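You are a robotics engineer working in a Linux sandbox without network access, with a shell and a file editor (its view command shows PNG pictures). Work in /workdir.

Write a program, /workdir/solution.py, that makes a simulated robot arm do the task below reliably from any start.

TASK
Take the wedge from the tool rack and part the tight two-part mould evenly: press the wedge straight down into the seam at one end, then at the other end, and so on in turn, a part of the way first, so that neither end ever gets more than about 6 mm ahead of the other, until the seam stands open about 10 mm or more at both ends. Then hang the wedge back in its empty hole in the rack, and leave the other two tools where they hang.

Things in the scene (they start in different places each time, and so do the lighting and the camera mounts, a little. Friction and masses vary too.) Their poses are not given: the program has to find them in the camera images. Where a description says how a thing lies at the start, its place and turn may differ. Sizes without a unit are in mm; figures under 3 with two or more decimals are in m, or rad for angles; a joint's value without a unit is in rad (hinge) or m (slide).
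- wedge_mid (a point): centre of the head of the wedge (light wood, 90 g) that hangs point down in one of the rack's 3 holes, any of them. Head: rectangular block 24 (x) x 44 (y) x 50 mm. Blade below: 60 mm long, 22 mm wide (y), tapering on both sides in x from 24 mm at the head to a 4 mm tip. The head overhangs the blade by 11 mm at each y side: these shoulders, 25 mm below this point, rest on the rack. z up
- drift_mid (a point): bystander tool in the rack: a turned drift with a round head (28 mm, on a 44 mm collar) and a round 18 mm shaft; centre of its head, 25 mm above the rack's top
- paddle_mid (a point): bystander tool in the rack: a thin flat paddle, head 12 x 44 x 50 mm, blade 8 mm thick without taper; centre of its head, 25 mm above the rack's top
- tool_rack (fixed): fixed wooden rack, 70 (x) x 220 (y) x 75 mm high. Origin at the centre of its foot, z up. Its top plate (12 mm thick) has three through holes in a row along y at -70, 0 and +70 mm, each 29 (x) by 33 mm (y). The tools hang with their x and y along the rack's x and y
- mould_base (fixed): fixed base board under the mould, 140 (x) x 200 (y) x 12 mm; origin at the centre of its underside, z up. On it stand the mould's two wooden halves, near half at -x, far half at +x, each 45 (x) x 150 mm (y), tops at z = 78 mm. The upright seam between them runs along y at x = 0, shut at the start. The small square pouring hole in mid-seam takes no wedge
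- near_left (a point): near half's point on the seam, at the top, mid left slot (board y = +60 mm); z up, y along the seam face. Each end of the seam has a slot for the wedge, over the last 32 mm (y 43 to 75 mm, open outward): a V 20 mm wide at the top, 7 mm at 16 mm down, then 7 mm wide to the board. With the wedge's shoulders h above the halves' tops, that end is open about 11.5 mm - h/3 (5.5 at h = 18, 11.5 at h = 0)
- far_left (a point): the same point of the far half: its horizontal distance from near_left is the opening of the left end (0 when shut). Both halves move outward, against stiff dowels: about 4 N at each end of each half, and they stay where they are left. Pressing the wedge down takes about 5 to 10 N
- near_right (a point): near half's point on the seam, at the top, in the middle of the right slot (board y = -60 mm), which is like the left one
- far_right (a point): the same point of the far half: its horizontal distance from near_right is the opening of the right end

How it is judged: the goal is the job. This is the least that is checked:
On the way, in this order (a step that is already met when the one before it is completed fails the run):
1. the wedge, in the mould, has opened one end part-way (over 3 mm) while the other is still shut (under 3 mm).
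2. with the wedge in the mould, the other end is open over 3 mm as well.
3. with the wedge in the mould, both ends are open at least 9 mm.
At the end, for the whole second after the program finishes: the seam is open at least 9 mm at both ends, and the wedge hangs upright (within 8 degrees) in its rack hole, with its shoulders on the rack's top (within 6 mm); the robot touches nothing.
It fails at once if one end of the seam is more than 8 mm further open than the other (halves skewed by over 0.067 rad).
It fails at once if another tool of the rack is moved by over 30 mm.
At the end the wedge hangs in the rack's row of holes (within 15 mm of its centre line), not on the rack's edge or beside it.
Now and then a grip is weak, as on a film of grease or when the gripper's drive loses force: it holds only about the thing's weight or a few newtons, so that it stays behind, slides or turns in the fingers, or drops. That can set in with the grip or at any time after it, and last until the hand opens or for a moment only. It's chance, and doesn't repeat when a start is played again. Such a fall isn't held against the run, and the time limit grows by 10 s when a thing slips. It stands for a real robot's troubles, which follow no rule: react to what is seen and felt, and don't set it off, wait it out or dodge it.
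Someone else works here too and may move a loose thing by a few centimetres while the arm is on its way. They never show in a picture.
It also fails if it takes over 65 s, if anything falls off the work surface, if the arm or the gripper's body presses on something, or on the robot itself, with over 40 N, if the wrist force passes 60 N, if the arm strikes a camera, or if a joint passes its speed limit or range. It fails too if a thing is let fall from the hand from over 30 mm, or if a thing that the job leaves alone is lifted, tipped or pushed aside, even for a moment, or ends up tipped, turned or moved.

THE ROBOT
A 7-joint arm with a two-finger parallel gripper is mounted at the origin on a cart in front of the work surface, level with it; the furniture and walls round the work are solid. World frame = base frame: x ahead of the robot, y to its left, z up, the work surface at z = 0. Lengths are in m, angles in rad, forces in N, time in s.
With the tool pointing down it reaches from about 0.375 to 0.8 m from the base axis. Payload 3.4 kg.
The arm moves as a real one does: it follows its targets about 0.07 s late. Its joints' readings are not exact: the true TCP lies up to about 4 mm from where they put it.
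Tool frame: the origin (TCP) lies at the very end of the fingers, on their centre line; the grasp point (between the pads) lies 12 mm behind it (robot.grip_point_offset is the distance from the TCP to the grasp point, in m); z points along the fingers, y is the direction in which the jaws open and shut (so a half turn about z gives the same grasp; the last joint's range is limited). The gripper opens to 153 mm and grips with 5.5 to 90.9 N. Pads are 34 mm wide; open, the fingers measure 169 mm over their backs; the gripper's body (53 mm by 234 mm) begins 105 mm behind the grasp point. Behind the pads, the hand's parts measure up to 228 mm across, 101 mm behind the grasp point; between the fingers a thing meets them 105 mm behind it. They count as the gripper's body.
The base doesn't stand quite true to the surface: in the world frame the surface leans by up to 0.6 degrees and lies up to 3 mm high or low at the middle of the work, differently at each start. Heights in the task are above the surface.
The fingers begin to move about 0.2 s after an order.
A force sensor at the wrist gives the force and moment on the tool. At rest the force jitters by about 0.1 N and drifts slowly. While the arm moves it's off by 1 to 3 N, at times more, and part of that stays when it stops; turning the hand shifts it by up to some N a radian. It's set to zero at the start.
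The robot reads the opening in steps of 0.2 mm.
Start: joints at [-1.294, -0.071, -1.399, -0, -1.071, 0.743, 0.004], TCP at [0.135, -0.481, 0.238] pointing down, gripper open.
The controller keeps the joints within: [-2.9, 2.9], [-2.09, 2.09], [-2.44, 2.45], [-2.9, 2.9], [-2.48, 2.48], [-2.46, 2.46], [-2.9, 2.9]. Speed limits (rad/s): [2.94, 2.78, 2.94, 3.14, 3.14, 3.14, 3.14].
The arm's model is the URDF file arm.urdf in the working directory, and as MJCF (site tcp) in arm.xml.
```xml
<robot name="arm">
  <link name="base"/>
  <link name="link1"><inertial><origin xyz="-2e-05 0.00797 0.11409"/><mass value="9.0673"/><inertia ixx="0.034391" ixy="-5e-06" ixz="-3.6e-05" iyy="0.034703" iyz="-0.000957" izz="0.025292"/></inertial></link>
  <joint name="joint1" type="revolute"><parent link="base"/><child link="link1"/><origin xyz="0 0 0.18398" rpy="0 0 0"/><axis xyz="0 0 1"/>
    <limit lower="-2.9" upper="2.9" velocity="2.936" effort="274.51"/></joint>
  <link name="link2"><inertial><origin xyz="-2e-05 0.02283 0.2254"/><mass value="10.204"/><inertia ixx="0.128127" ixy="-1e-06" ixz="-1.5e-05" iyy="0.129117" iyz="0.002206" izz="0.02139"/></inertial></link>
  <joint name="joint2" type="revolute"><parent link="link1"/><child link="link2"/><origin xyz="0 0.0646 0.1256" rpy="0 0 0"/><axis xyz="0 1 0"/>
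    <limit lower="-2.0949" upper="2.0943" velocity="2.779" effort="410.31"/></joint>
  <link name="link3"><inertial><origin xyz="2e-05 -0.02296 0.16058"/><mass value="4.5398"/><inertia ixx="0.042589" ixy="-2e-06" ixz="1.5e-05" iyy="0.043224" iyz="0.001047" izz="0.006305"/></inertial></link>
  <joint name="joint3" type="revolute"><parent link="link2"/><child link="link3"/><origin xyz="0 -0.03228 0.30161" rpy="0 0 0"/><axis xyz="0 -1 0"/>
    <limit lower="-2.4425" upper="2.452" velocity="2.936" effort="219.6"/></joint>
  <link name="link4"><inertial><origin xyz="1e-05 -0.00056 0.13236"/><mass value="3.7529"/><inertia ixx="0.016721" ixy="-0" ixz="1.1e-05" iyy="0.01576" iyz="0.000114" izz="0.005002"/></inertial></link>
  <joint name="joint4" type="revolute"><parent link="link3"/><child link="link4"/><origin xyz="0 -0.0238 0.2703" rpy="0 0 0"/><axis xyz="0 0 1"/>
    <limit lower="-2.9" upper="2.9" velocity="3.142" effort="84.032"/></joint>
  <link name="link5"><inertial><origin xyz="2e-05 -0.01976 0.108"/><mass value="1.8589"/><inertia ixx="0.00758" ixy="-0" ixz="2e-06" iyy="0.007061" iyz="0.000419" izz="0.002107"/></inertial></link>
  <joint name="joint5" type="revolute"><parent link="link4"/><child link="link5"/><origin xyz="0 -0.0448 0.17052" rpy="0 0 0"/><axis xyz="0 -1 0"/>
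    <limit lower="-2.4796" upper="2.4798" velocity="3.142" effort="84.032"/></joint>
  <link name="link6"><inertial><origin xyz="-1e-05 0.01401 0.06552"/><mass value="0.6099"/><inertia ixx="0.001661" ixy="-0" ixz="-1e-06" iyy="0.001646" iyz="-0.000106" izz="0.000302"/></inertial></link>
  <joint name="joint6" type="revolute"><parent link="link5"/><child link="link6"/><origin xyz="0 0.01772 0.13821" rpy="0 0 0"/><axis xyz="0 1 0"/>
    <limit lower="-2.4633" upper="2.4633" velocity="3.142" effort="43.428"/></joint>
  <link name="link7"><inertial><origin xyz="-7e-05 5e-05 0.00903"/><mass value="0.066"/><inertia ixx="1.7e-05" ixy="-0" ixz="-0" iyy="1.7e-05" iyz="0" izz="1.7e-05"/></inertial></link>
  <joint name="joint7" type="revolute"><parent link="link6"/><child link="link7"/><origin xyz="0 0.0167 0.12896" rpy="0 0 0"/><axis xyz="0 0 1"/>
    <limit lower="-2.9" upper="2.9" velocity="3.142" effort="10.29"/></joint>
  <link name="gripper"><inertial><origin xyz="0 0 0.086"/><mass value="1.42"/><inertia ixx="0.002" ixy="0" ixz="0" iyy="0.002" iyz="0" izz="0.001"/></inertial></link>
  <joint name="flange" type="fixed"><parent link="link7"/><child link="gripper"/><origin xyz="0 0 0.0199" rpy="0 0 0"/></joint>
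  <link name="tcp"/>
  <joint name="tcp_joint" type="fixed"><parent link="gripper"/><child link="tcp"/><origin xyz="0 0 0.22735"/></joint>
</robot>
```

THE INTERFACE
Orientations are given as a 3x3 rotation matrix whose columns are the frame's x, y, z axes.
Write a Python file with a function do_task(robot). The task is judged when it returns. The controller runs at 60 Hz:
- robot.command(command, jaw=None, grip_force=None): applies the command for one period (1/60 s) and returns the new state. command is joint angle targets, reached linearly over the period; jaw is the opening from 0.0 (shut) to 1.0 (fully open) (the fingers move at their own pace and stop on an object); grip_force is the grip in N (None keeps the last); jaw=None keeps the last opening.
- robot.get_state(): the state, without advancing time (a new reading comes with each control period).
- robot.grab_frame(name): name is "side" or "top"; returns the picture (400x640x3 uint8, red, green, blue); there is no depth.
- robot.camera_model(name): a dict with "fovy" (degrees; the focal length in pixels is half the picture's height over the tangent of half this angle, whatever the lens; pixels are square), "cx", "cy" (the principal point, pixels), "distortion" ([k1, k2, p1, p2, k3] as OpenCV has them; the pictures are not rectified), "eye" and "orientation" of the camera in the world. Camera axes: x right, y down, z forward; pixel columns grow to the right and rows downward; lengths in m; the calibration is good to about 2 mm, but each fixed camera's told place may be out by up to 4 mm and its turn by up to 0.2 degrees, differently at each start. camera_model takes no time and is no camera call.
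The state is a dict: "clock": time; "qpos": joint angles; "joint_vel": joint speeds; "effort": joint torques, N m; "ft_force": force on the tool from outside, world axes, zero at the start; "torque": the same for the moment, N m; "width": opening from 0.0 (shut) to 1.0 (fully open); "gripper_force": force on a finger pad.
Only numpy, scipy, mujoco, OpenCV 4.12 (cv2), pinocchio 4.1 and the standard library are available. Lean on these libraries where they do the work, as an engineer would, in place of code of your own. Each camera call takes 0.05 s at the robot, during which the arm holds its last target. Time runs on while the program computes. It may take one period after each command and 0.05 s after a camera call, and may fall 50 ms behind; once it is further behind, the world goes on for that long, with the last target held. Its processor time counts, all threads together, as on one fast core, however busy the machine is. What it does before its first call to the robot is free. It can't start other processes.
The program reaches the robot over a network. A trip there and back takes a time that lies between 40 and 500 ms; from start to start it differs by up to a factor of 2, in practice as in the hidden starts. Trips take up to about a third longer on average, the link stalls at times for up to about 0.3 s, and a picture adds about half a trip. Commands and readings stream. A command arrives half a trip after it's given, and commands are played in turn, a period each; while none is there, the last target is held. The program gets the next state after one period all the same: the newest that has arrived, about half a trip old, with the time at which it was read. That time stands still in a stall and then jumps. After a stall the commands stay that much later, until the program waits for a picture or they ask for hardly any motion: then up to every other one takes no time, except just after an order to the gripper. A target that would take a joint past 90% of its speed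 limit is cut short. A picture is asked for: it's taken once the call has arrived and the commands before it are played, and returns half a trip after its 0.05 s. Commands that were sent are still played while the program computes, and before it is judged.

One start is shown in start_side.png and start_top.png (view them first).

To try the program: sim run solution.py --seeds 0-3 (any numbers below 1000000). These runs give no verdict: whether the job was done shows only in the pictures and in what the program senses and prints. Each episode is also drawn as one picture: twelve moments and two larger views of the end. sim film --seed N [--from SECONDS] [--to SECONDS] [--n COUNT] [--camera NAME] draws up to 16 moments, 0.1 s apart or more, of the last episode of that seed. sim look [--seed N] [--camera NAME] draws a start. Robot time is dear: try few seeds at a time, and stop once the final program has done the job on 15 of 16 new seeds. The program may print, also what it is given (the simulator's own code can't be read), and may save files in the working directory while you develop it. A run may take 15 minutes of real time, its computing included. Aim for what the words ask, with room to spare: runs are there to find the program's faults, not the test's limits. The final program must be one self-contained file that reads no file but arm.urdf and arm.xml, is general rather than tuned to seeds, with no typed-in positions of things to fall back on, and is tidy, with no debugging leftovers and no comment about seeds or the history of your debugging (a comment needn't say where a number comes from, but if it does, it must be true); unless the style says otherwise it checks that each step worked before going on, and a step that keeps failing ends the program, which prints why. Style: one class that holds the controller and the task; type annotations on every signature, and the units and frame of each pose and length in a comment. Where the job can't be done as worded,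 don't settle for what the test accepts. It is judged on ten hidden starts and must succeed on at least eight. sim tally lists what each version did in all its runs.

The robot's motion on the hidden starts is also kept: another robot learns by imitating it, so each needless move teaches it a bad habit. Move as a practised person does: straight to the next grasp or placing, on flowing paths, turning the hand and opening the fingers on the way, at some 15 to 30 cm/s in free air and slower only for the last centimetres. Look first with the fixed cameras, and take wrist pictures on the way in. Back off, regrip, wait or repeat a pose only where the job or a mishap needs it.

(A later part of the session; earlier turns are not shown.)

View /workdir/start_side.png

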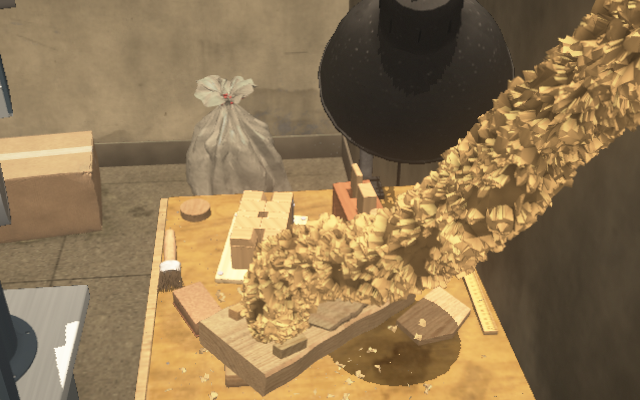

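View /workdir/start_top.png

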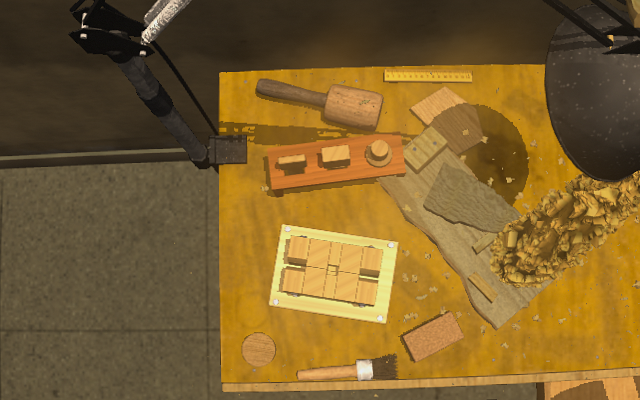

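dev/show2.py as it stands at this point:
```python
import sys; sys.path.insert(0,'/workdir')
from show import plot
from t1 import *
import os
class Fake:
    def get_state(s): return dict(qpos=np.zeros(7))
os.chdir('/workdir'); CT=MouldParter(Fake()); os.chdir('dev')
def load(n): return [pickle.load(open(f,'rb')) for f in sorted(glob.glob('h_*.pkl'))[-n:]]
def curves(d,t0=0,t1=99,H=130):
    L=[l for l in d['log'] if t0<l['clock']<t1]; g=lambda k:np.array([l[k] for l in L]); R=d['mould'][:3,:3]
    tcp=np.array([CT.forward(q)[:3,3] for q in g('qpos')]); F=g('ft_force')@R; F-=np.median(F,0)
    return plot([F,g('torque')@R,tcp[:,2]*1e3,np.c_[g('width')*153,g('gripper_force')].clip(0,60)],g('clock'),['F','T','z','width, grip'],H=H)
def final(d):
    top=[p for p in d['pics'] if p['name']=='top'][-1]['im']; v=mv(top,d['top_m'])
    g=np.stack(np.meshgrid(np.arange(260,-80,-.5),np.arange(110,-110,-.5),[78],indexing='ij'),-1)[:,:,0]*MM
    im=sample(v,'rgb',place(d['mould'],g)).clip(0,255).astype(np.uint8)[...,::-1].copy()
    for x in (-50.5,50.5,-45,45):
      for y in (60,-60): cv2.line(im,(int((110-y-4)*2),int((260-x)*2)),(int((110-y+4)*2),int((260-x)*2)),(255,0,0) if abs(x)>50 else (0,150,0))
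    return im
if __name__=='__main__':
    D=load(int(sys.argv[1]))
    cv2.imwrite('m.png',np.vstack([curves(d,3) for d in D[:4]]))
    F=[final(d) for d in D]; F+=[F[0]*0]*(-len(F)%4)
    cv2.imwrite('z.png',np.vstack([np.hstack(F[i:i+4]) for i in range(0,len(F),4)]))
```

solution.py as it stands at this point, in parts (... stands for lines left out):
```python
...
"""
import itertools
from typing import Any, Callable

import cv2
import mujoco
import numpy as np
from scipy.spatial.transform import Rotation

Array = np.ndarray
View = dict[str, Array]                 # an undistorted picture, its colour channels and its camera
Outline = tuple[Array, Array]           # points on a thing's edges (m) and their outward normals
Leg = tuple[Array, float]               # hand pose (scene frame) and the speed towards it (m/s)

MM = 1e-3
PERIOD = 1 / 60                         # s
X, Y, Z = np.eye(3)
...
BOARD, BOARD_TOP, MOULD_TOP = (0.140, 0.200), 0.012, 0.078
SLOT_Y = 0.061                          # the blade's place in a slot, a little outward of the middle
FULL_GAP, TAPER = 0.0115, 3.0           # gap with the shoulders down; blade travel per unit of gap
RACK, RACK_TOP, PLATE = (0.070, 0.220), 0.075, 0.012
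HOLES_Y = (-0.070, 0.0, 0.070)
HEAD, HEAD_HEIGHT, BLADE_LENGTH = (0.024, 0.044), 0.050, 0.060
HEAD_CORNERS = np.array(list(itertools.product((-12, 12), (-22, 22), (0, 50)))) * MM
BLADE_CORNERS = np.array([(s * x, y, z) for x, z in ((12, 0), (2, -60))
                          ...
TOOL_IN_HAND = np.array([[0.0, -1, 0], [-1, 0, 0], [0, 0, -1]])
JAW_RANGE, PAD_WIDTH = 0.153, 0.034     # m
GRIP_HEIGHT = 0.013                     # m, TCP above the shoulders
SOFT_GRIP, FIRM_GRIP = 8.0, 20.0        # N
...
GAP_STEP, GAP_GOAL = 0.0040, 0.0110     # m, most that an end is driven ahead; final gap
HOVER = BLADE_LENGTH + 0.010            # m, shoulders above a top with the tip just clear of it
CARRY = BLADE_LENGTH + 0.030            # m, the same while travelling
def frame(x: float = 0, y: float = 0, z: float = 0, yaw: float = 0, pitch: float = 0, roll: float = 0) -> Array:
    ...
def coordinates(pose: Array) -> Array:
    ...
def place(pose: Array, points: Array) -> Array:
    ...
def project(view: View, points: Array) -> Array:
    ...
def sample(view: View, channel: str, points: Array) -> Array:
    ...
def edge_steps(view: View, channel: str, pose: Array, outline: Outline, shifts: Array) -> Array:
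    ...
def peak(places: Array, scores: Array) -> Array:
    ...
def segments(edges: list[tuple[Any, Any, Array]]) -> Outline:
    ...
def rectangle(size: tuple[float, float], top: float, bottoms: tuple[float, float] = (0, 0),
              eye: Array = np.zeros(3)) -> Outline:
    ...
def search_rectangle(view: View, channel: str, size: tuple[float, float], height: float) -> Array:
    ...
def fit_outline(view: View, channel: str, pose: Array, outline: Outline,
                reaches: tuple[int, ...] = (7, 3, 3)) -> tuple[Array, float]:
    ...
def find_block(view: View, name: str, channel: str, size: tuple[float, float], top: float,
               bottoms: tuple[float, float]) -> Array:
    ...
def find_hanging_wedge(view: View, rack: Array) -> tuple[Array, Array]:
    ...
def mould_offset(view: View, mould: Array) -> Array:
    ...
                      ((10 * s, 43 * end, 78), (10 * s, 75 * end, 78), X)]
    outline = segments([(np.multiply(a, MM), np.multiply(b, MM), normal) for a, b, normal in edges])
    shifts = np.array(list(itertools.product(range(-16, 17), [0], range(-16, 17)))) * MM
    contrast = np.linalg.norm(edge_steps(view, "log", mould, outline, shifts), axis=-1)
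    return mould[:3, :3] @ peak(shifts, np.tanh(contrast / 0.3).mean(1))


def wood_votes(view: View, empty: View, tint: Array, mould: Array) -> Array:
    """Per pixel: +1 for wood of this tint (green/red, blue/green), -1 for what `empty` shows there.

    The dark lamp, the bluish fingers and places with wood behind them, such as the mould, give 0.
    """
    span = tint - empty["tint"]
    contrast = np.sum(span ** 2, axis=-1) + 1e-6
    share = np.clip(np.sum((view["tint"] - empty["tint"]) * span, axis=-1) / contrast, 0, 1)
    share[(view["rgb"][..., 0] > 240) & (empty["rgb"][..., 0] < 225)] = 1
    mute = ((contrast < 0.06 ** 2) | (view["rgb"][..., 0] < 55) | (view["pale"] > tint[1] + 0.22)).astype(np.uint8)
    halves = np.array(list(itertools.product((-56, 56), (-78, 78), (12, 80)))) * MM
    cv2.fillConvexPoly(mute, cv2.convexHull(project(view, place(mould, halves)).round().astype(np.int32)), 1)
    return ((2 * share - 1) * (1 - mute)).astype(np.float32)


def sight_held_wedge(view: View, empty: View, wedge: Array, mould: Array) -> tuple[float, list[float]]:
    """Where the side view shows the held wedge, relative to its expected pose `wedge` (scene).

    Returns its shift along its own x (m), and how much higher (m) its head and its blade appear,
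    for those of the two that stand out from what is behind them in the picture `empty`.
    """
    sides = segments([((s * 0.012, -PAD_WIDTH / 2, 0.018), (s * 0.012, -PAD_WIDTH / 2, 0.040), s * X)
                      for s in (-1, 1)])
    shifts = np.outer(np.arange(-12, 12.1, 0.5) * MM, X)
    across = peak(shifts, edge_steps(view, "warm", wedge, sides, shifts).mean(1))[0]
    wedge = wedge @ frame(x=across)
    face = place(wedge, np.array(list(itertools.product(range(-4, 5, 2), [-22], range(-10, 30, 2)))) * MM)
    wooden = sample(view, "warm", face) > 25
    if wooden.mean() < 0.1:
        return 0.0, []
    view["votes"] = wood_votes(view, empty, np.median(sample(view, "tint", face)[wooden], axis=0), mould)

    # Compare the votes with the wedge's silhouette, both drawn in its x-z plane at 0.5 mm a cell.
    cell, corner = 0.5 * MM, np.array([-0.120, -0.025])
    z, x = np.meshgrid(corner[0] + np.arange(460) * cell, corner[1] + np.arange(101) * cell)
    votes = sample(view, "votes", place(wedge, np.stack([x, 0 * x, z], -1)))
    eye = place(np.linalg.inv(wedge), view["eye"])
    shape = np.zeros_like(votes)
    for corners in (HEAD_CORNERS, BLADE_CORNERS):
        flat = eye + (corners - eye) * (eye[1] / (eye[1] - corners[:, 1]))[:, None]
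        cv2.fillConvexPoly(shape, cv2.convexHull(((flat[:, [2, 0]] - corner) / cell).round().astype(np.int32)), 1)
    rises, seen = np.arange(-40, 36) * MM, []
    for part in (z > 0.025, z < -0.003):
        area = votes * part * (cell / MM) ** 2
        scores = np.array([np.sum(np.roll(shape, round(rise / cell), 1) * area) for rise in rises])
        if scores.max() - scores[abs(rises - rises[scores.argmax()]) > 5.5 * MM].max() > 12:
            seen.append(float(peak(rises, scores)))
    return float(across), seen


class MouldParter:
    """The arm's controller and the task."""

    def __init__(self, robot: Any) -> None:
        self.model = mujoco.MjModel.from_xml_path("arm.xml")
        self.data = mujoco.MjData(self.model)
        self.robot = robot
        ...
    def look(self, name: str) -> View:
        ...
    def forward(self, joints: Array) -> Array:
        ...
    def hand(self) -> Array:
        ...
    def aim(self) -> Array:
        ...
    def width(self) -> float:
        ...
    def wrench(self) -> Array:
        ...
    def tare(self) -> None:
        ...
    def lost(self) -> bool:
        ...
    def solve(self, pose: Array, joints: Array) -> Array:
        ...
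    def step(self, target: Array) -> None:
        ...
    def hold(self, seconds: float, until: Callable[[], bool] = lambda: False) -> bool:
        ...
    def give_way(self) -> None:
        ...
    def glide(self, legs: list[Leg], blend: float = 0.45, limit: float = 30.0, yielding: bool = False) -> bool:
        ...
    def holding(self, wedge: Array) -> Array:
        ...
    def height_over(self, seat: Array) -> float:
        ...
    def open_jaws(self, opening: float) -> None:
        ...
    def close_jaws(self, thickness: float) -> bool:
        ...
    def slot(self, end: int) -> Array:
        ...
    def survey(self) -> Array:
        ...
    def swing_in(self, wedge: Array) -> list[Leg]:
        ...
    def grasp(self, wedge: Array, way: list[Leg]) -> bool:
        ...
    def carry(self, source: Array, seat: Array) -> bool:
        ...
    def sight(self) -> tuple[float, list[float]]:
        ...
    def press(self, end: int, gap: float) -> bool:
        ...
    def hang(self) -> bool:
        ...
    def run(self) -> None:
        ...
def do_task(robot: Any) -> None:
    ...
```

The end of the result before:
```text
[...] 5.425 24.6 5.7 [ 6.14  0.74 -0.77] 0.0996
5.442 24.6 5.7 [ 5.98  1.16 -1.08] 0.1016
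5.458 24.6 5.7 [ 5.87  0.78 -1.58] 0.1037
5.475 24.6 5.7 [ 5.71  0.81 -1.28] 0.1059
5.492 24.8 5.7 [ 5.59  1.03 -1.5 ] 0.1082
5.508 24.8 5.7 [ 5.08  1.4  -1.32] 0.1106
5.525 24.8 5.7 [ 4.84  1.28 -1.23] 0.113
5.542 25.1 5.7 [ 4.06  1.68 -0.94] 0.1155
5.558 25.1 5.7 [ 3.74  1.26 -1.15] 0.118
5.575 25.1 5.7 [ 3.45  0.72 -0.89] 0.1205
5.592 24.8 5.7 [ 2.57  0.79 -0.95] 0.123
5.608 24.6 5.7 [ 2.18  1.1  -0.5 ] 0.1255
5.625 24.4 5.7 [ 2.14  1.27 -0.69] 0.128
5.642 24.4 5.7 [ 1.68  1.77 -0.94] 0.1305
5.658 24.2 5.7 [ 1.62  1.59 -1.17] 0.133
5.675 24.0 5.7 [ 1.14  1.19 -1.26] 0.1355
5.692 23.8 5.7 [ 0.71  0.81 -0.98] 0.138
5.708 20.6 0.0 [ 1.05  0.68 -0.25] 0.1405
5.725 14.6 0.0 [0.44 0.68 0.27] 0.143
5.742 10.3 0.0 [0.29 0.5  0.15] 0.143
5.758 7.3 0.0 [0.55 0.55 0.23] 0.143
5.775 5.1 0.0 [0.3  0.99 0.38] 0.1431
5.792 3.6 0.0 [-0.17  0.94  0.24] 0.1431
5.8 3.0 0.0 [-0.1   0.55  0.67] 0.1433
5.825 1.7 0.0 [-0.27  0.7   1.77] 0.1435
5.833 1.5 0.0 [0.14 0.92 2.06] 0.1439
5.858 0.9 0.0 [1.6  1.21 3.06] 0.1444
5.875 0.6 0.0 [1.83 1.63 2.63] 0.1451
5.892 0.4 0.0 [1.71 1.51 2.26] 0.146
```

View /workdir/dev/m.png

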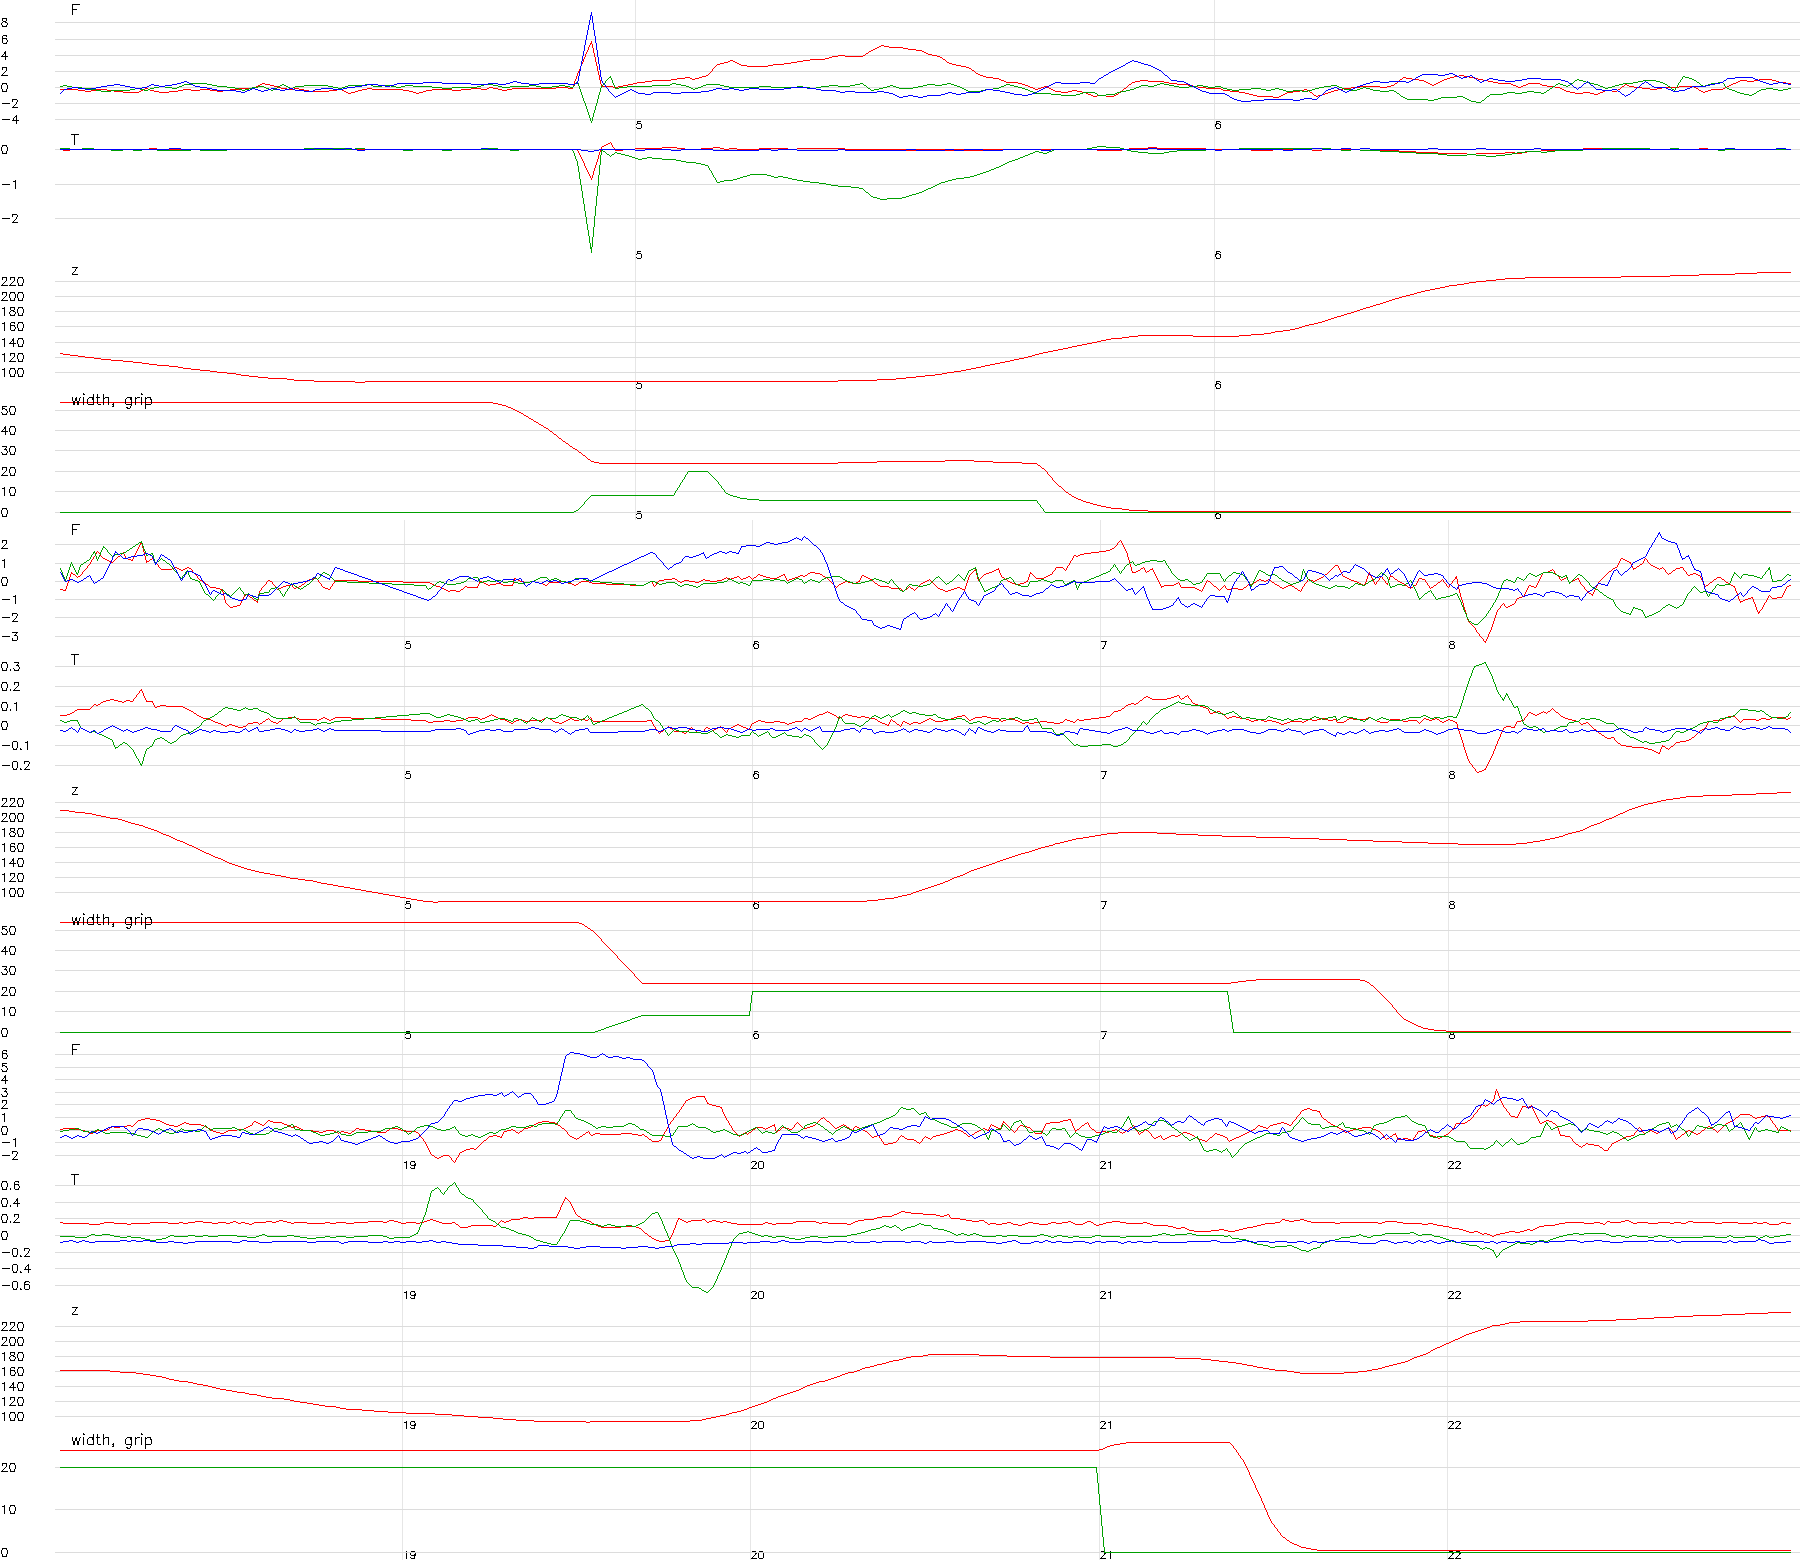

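```bash
cd /workdir; python - <<'E'
s=open('solution.py').read()
a=s.index('def wood_votes'); b=s.index('def sight_held_wedge'); c=s.index('class MouldParter')
new='''def wood_tint(view: View, points: Array) -> Array:
    """The tint (green/red, blue/green) of light wood, from the redder half of these scene points (m)."""
    tints = sample(view, "tint", points)
    return np.median(tints[tints[:, 0] <= np.median(tints[:, 0])], axis=0)


def add_votes(view: View, empty: View, mould: Array) -> None:
    """Add channels on what has come into the view since the picture `empty` was taken.

    "votes" is +1 for light wood and -1 for the old background. It is 0 where neither can be told:
    on the dark lamp, the bluish fingers, and with wood behind. "new" marks any change.
    """
    span = empty["wood"] - empty["tint"]
    contrast = np.sum(span ** 2, axis=-1) + 1e-6
    share = np.clip(np.sum((view["tint"] - empty["tint"]) * span, axis=-1) / contrast, 0, 1)
    share[(view["rgb"][..., 0] > 240) & (empty["rgb"][..., 0] < 225)] = 1
    mute = (contrast < 0.06 ** 2) | (view["rgb"][..., 0] < 55) | (view["pale"] > empty["wood"][1] + 0.22)
    mute = mute.astype(np.uint8)
    for reach, heights in (((56, 78), (12, 80)), ((72, 102), (0, 12))):
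        corners = np.array(list(itertools.product(*((-r, r) for r in reach), heights))) * MM
        cv2.fillConvexPoly(mute, cv2.convexHull(project(view, place(mould, corners)).round().astype(np.int32)), 1)
    view["votes"] = ((2 * share - 1) * (1 - mute)).astype(np.float32)
    changed = np.linalg.norm(view["log"] - empty["log"], axis=-1) > 0.15
    view["new"] = cv2.dilate(changed.astype(np.float32), None)


def sight_held_wedge(view: View, wedge: Array) -> tuple[float, list[float]]:
    """Where the side view shows the held wedge, relative to its expected pose `wedge` (scene).

    Returns its shift along its own x (m), and how much higher (m) its head and its blade appear,
    for those of the two that stand out from what is behind them.
    """
    sides = segments([((s * 0.012, -PAD_WIDTH / 2, 0.018), (s * 0.012, -PAD_WIDTH / 2, 0.040), s * X)
                      for s in (-1, 1)])
    shifts = np.outer(np.arange(-12, 12.1, 0.5) * MM, X)
    across = peak(shifts, edge_steps(view, "warm", wedge, sides, shifts).mean(1))[0]
    wedge = wedge @ frame(x=across)

    # Compare the votes with the wedge's silhouette, both drawn in its x-z plane.
    cell, corner = 0.5 * MM, np.array([-0.120, -0.025])
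    z, x = np.meshgrid(corner[0] + np.arange(460) * cell, corner[1] + np.arange(101) * cell)
    votes = sample(view, "votes", place(wedge, np.stack([x, 0 * x, z], -1)))
    eye = place(np.linalg.inv(wedge), view["eye"])
    shape = np.zeros_like(votes)
    for corners in (HEAD_CORNERS, BLADE_CORNERS):
        flat = eye + (corners - eye) * (eye[1] / (eye[1] - corners[:, 1]))[:, None]
        cv2.fillConvexPoly(shape, cv2.convexHull(((flat[:, [2, 0]] - corner) / cell).round().astype(np.int32)), 1)
    rises, seen = np.arange(-40, 36) * MM, []
    for part, excess in ((z > 0.025, 0.5 * MM), (z < -0.003, 4 * MM)):  # the thin blade reads too high
        area = votes * part * (cell / MM) ** 2
        scores = np.array([np.sum(np.roll(shape, round(rise / cell), 1) * area) for rise in rises])
        if scores.max() - scores[abs(rises - rises[scores.argmax()]) > 5.5 * MM].max() > 12:
            seen.append(float(peak(rises, scores)) - excess)
    return float(across), seen


def wedge_faces() -> tuple[Array, Array, Array, Array]:
    """Per face of head and blade: outward area (m^2), points on it, and points just in and outside its rim (m)."""
    ticks, faces = (1 / 6, 1 / 2, 5 / 6), []
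    for corners, axis, side in itertools.product((HEAD_CORNERS, BLADE_CORNERS), range(3), range(2)):
        (a, b), (c, d) = np.take(corners.reshape(2, 2, 2, 3), side, axis)
        middle, area = (a + b + c + d) / 4, np.cross(d - a, c - b) / 2
        area *= np.sign(area @ (middle - corners.mean(0)))
        inner = [(1 - u) * (a + v * (b - a)) + u * (c + v * (d - c)) for u in ticks for v in ticks]
        rim, outward = [], []
        for p, q in ((a, b), (b, d), (d, c), (c, a)):
            normal = np.cross(q - p, area)
            rim += [p + u * (q - p) for u in ticks]
            outward += [normal * np.sign(normal @ (p - middle)) / np.linalg.norm(normal) * 2 * MM] * len(ticks)
        faces.append((area, inner, np.subtract(rim, outward), np.add(rim, outward)))
    return tuple(np.array(column) for column in zip(*faces))


def search_wedge(views: list[View], family: Callable[[Array], tuple[Array, Array]],
                 bounds: list[tuple[float, float]], rounds: int = 30) -> tuple[float, Array]:
    """The score and pose (scene) of the wedge that explains the views best.

    `family` turns columns of parameters, within `bounds`, into rotations and places (m).
    """
    areas, *point_sets = wedge_faces()
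    lengths = np.linalg.norm(point_sets[2] - point_sets[2].mean(1, keepdims=True), axis=-1).mean(1)

    def cost(parameters: Array) -> Array:
        turns, places = family(parameters)
        inner, inside, outside = ((points.reshape(-1, 3) @ turns.transpose(0, 2, 1) + places[:, None])
                                  for points in point_sets)
        total = np.zeros(len(places))
        for view in views:
            gaze = view["eye"] - places
            gaze = np.einsum("ni,nij->nj", gaze / np.linalg.norm(gaze, axis=1, keepdims=True), turns)
            shown = np.clip(gaze @ areas.T, 0, None)
            step = np.linalg.norm(sample(view, "log", inside) - sample(view, "log", outside), axis=-1)
            rims = (np.tanh(step / 0.25) * sample(view, "new", inside)).reshape(*shown.shape, -1).mean(-1)
            votes = sample(view, "votes", inner).reshape(*shown.shape, -1).mean(-1)
            facing = np.clip(2.5 * shown / np.linalg.norm(areas, axis=1), 0, 1)
            total += (shown * votes).sum(1) / 0.0035 + (facing * (rims - 0.3)) @ lengths / 0.06
        return -total

    best = differential_evolution(cost, bounds, strategy="randtobest1bin", popsize=rounds, maxiter=rounds, tol=0,
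                                  recombination=0.9, polish=False, updating="deferred", vectorized=True, seed=0)
    pose = np.eye(4)
    pose[:3, :3], pose[:3, 3] = (part[0] for part in family(best.x[:, None]))
    return -best.fun, pose


def ground(points: Array, mould: Array, rack: Array) -> Array:
    """Height (m) of the bench, the mould or the rack under these scene points (m)."""
    height = np.zeros(points.shape[:-1])
    for pose, size, top in ((mould, BOARD, BOARD_TOP), (mould, HALVES, MOULD_TOP), (rack, RACK, RACK_TOP)):
        over = np.all(abs(place(np.linalg.inv(pose), points)[..., :2]) < np.array(size) / 2, axis=-1)
        height[over] = top
    return height


def find_loose_wedge(views: list[View], mould: Array, rack: Array) -> tuple[Array, bool]:
    """Pose (scene) of a wedge that left the hand, and whether it stands in the seam; top view first."""
    def standing(parameters: Array) -> tuple[Array, Array]:
        y, height, roll, pitch = parameters
        turns = mould[:3, :3] @ Rotation.from_euler("xy", np.c_[roll, pitch]).as_matrix()
        throat = place(mould, np.outer(y, Y) + (MOULD_TOP - THROAT) * Z)
        return turns, throat + turns[:, :, 2] * (height + THROAT)[:, None]

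    def lying(parameters: Array) -> tuple[Array, Array]:
        turns = Rotation.from_euler("ZYZ", parameters[2:].T).as_matrix()
        places = np.c_[parameters[:2].T, np.zeros(len(turns))]
        corners = np.vstack([HEAD_CORNERS, BLADE_CORNERS]) @ turns.transpose(0, 2, 1) + places[:, None]
        places[:, 2] = np.max(ground(corners, mould, rack) - corners[..., 2], axis=1)
        return turns, places

    found = [(*search_wedge(views, standing, [span, (0, 0.040), (-0.9, 0.9), (-0.2, 0.2)], 24), True)
             for span in ((-0.075, -0.040), (-0.040, 0.040), (0.040, 0.075))]
    top = views[0]
    fresh = cv2.blur(np.maximum(top["votes"], 0) * top["new"], (15, 15))
    areas = [(mould[:2, 3], 0.08)]
    if fresh.max() > 0.4:
        row, column = np.unravel_index(fresh.argmax(), fresh.shape)
        ray = np.linalg.solve(top["lens"], (column, row, 1))
        areas = [((top["eye"] + ray * (0.03 - top["eye"][2]) / ray[2])[:2], 0.05)]
    for (x, y), reach in areas:
        for heading in np.arange(4) * np.pi / 2:
            bounds = [(x - reach, x + reach), (y - reach, y + reach), (heading - 1, heading + 1), (0.3, 2.0), (-0.8, 2.4)]
            found.append((*search_wedge(views, lying, bounds), False))
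    print([round(f[0],2) for f in found], fresh.max())
    score, pose, in_seam = max(found, key=lambda entry: entry[0])
    return pose, in_seam


'''
s=s[:a]+new+s[c:]
s=s.replace("from scipy.spatial","from scipy.optimize import differential_evolution\nfrom scipy.spatial")
s=s.replace("SLOT_Y = ","HALVES, THROAT = (0.100, 0.150), 0.016  # both halves, parted; depth of a slot's V\nSLOT_Y = ")
open('solution.py','w').write(s)
E
cat > dev/t3.py <<'E'
from show2 import *
def views(d,it=-2,is_=-1):
    E=[mv(d['pics'][0]['im'],d['top_m']),mv(d['pics'][1]['im'],d['side_m'])]
    V=[mv(d['pics'][it]['im'],d['top_m']),mv(d['pics'][is_]['im'],d['side_m'])]
    for v in (E[1],V[1]): v['eye']-=d['off']
    E[0]['wood']=wood_tint(E[0],place(d['hole'],np.array(list(itertools.product([-12],range(-14,15,2),range(14,37,2))))*MM))
    E[1]['wood']=wood_tint(E[1],place(d['mould'],np.array(list(itertools.product(range(-43,-12,2),[-75],range(56,76,2))))*MM))
    for v,e in zip(V,E): add_votes(v,e,d['mould'])
    return E,V
def draw(v,w,key='rgb',S=4,R=55):
    c0=project(v,w[:3,3]).astype(int)-R; src=v['rgb'][...,::-1] if key=='rgb' else cv2.merge([v['new']*255,v['votes']*127+127,v['votes']*127+127])
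    im=cv2.resize(src[c0[1]:c0[1]+2*R,c0[0]:c0[0]+2*R].clip(0,255).astype(np.uint8),None,fx=S,fy=S,interpolation=cv2.INTER_CUBIC)
    for c in (HEAD_CORNERS,BLADE_CORNERS):
        u=((project(v,place(w,c))-c0+.5)*S).astype(int)
        for i in range(8):
            for b in (1,2,4):
                if not i&b: cv2.line(im,tuple(map(int,u[i])),tuple(map(int,u[i|b])),(255,0,0))
    return im
if __name__=='__main__':
  cols=[]
  D=load(8)
  for d in [D[i] for i in (0,2,5,6,7)]:
    E,V=views(d); t=time.process_time(); w,k=find_loose_wedge(V,d['mould'],d['rack'])
    print(E[0]['wood'],E[1]['wood'],k,coordinates(np.linalg.inv(d['mould'])@w)*[1e3,1e3,1e3,57.3,57.3,57.3],time.process_time()-t)
    cols.append(np.vstack([draw(V[0],w,S=3),draw(V[0],w,'v',S=3),draw(V[1],w,S=3),draw(V[1],w,'v',S=3)]))
  cv2.imwrite('z.png',np.hstack(cols))
E
cd dev; OMP_NUM_THREADS=1 python t3.py
```

View /workdir/dev/z.png

```text
[np.float64(-0.67), np.float64(-0.67), np.float64(-0.72), np.float64(0.36), np.float64(0.37), np.float64(0.21), np.float64(1.14)] 0.9985923
[0.7  0.57] [0.75 0.69] False [ 90.91  -0.94  34.02 -91.8   57.98  -8.4 ] 0.8816228990000001
[np.float64(0.75), np.float64(1.61), np.float64(1.69), np.float64(0.94), np.float64(1.5), np.float64(0.96), np.float64(1.56)] 0.912962
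[0.73 0.56] [0.79 0.72] True [  0.61  67.49  81.56  -0.     1.79 -50.83] 0.8833108789999999
[np.float64(0.35), np.float64(0.54), np.float64(0.47), np.float64(-0.1), np.float64(0.17), np.float64(0.07), np.float64(0.05)] 0.907605
[0.73 0.59] [0.77 0.63] True [  1.29 -48.4  110.56   0.     1.53  29.17] 0.8757068570000004
[np.float64(0.75), np.float64(1.51), np.float64(1.53), np.float64(0.75), np.float64(1.24), np.float64(1.04), np.float64(1.44)] 0.63462436
[0.69 0.51] [0.74 0.68] True [  0.46  58.58  87.39  -0.     1.03 -25.9 ] 0.9141072809999997
[np.float64(0.6), np.float64(0.79), np.float64(0.84), np.float64(0.24), np.float64(0.74), np.float64(0.67), np.float64(0.82)] 0.9920348
[0.76 0.57] [0.79 0.63] True [ 4.14 13.37 88.29  0.    8.94 45.32] 0.9278910060000003
```

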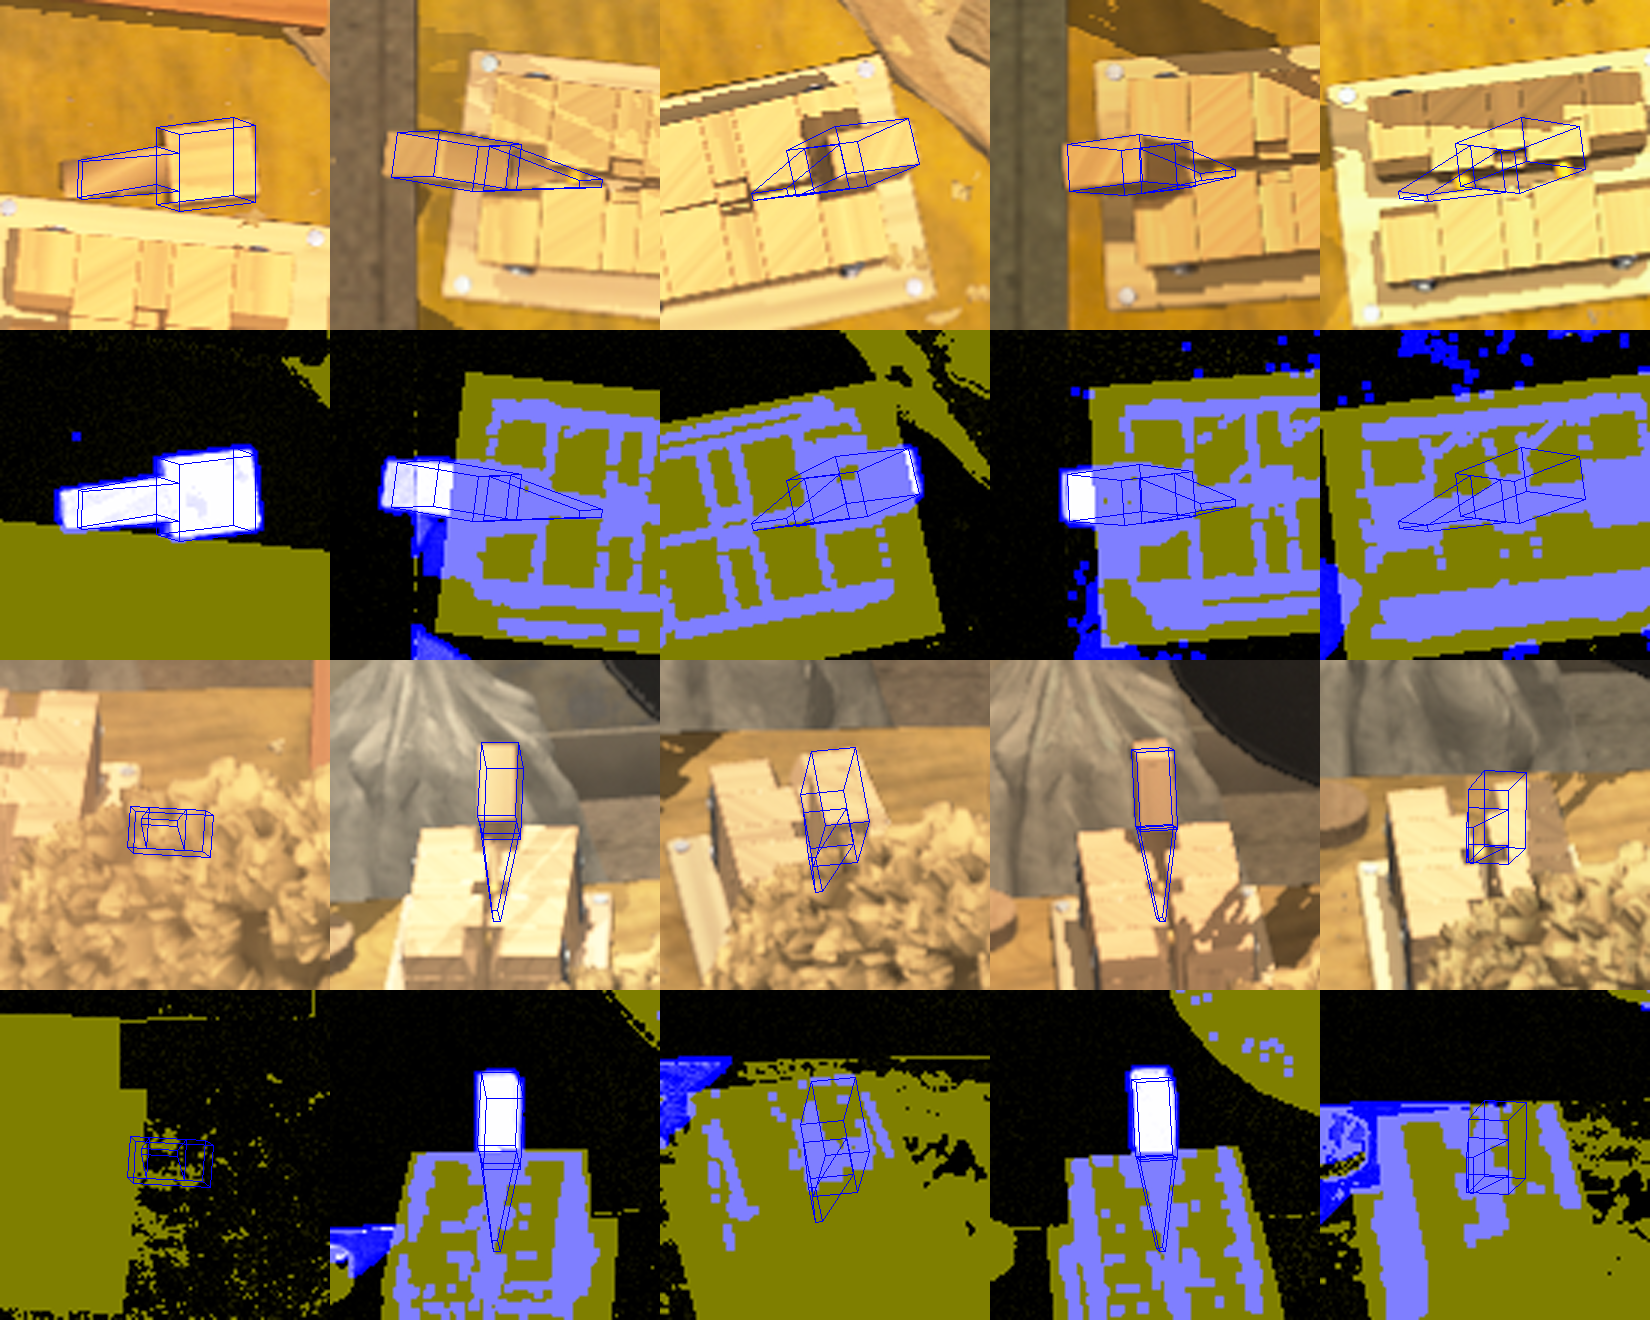

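```bash
cd /workdir; python - <<'E'
s=open('solution.py').read()
a=s.index('def wedge_faces'); b=s.index('def ground')
new='''def wedge_faces() -> tuple[Array, Array]:
    """The wedge's faces: outward areas (m^2), and points (m) on each, just inside its rim and just outside."""
    ticks, areas, points = (1 / 6, 1 / 2, 5 / 6), [], []
    for corners, axis, side in itertools.product((HEAD_CORNERS, BLADE_CORNERS), range(3), range(2)):
        (a, b), (c, d) = np.take(corners.reshape(2, 2, 2, 3), side, axis)
        middle, area = (a + b + c + d) / 4, np.cross(d - a, c - b) / 2
        inner = [(1 - u) * (a + v * (b - a)) + u * (c + v * (d - c)) for u in (0.13, 0.38, 0.62, 0.87) for v in ticks]
        rim, outward = [], []
        for p, q in ((a, b), (b, d), (d, c), (c, a)):
            normal = np.cross(q - p, area)
            rim += [p + u * (q - p) for u in ticks]
            outward += [normal * np.sign(normal @ (p - middle)) / np.linalg.norm(normal) * 2 * MM] * len(ticks)
        areas.append(area * np.sign(area @ (middle - corners.mean(0))))
        points.append([inner, np.subtract(rim, outward), np.add(rim, outward)])
    return np.array(areas), np.array(points)


def behind_box(points: Array, gaze: Array, low: tuple[float, ...], high: tuple[float, ...]) -> Array:
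    """Whether the box from `low` to `high` lies in the direction `gaze` of each point (all in m, one frame)."""
    enter, leave = 0.0, np.inf
    for axis in range(3):
        first, second = ((wall[axis] - points[..., axis]) / (gaze[..., axis] + 1e-9) for wall in (low, high))
        enter, leave = np.maximum(enter, np.minimum(first, second)), np.minimum(leave, np.maximum(first, second))
    return enter < leave


def search_wedge(views: list[View], mould: Array, family: Callable[[Array], tuple[Array, Array]],
                 bounds: list[tuple[float, float]]) -> tuple[float, Array]:
    """The score and pose (scene) of the wedge that explains the views best.

    `family` turns columns of parameters, within `bounds`, into rotations and places (m).
    """
    areas, points = wedge_faces()
    sizes = np.linalg.norm(areas, axis=1)
    to_mould = np.linalg.inv(mould)

    def cost(parameters: Array) -> Array:
        turns, places = family(parameters)
        total = np.zeros(len(places))
        for view in views:
            gaze = np.einsum("ni,nij->nj", view["eye"] - places, turns)
            facing = gaze @ areas.T / sizes / np.linalg.norm(gaze, axis=1)[:, None]
            which, face = np.nonzero(facing > 0.05)
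            facing = facing[which, face]
            spots = points[face] @ turns[which, None].swapaxes(2, 3) + places[which, None, None]
            local = place(to_mould, spots[:, :2])
            clear = ~(behind_box(points[face, :2], gaze[which, None, None], (-0.0119, -0.0219, 0.0001), (0.0119, 0.0219, 0.0499))
                      | behind_box(local, place(to_mould, view["eye"]) - local, (-0.045, -0.075, 0), (0.045, 0.075, 0.072)))
            log = sample(view, "log", spots.reshape(len(face), -1, 3)).reshape(spots.shape)
            rims = np.tanh(np.linalg.norm(log[:, 1] - log[:, 2], axis=-1) / 0.25) * sample(view, "new", spots[:, 1])
            blotches = np.tanh(abs(log[:, 0, :, 1] - np.median(log[:, 0, :, 1], axis=1)[:, None]) / 0.3)
            area_score = np.mean((sample(view, "votes", spots[:, 0]) - blotches) * clear[:, 0], axis=1)
            rim_score = np.mean((rims - 0.4) * clear[:, 1], axis=1)
            total += np.bincount(which, area_score * facing * sizes[face] / 0.0035
                                 + rim_score * np.minimum(2.5 * facing, 1) * np.sqrt(sizes[face]) / 0.07, len(total))
        return -total

    best = differential_evolution(cost, bounds, strategy="randtobest1bin", popsize=20, maxiter=45, tol=0,
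                                  recombination=0.9, polish=False, updating="deferred", vectorized=True, seed=0)
    pose = np.eye(4)
    pose[:3, :3], pose[:3, 3] = (part[0] for part in family(best.x[:, None]))
    return -best.fun, pose


'''
s=s[:a]+new+s[b:]
s=s.replace("search_wedge(views, standing, [span, (0, 0.040), (-0.9, 0.9), (-0.2, 0.2)], 24)","search_wedge(views, mould, standing, [span, (0, 0.040), (-0.9, 0.9), (-0.2, 0.2)])").replace("search_wedge(views, lying","search_wedge(views, mould, lying").replace("round(f[0],2)","round(float(f[0]),2)")
open('solution.py','w').write(s)
E
cd dev; OMP_NUM_THREADS=1 python t3.py
```

View /workdir/dev/z.png

```text
[-0.84, -0.79, -0.83, -0.38, -0.08, -0.4, 0.87] 0.9985923
[0.7  0.57] [0.75 0.69] False [ 91.41  -2.9   35.36 -74.15  56.43   7.64] 1.166588009
[0.1, 0.96, 1.32, 0.53, 0.86, 0.44, 0.82] 0.912962
[0.73 0.56] [0.79 0.72] True [ -0.12  74.93  79.04  -0.    -0.4  -41.71] 1.3292296409999997
[0.34, 0.04, -0.25, -0.95, -0.78, -0.48, -0.56] 0.907605
[0.73 0.59] [0.77 0.63] True [  0.9  -61.17 100.5   -0.     1.34  11.88] 1.2586757239999997
[0.07, 1.0, 1.24, 0.35, 0.68, 0.42, 0.72] 0.63462436
[0.69 0.51] [0.74 0.68] True [  0.51  63.22  85.04   0.     1.26 -19.33] 1.2154403979999993
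[-0.04, 0.06, 0.04, 0.22, -0.3, -0.29, -0.41] 0.9920348
[0.76 0.57] [0.79 0.63] False [125.45 -75.6   55.8   17.88   7.33  33.73] 1.1890124669999995
```

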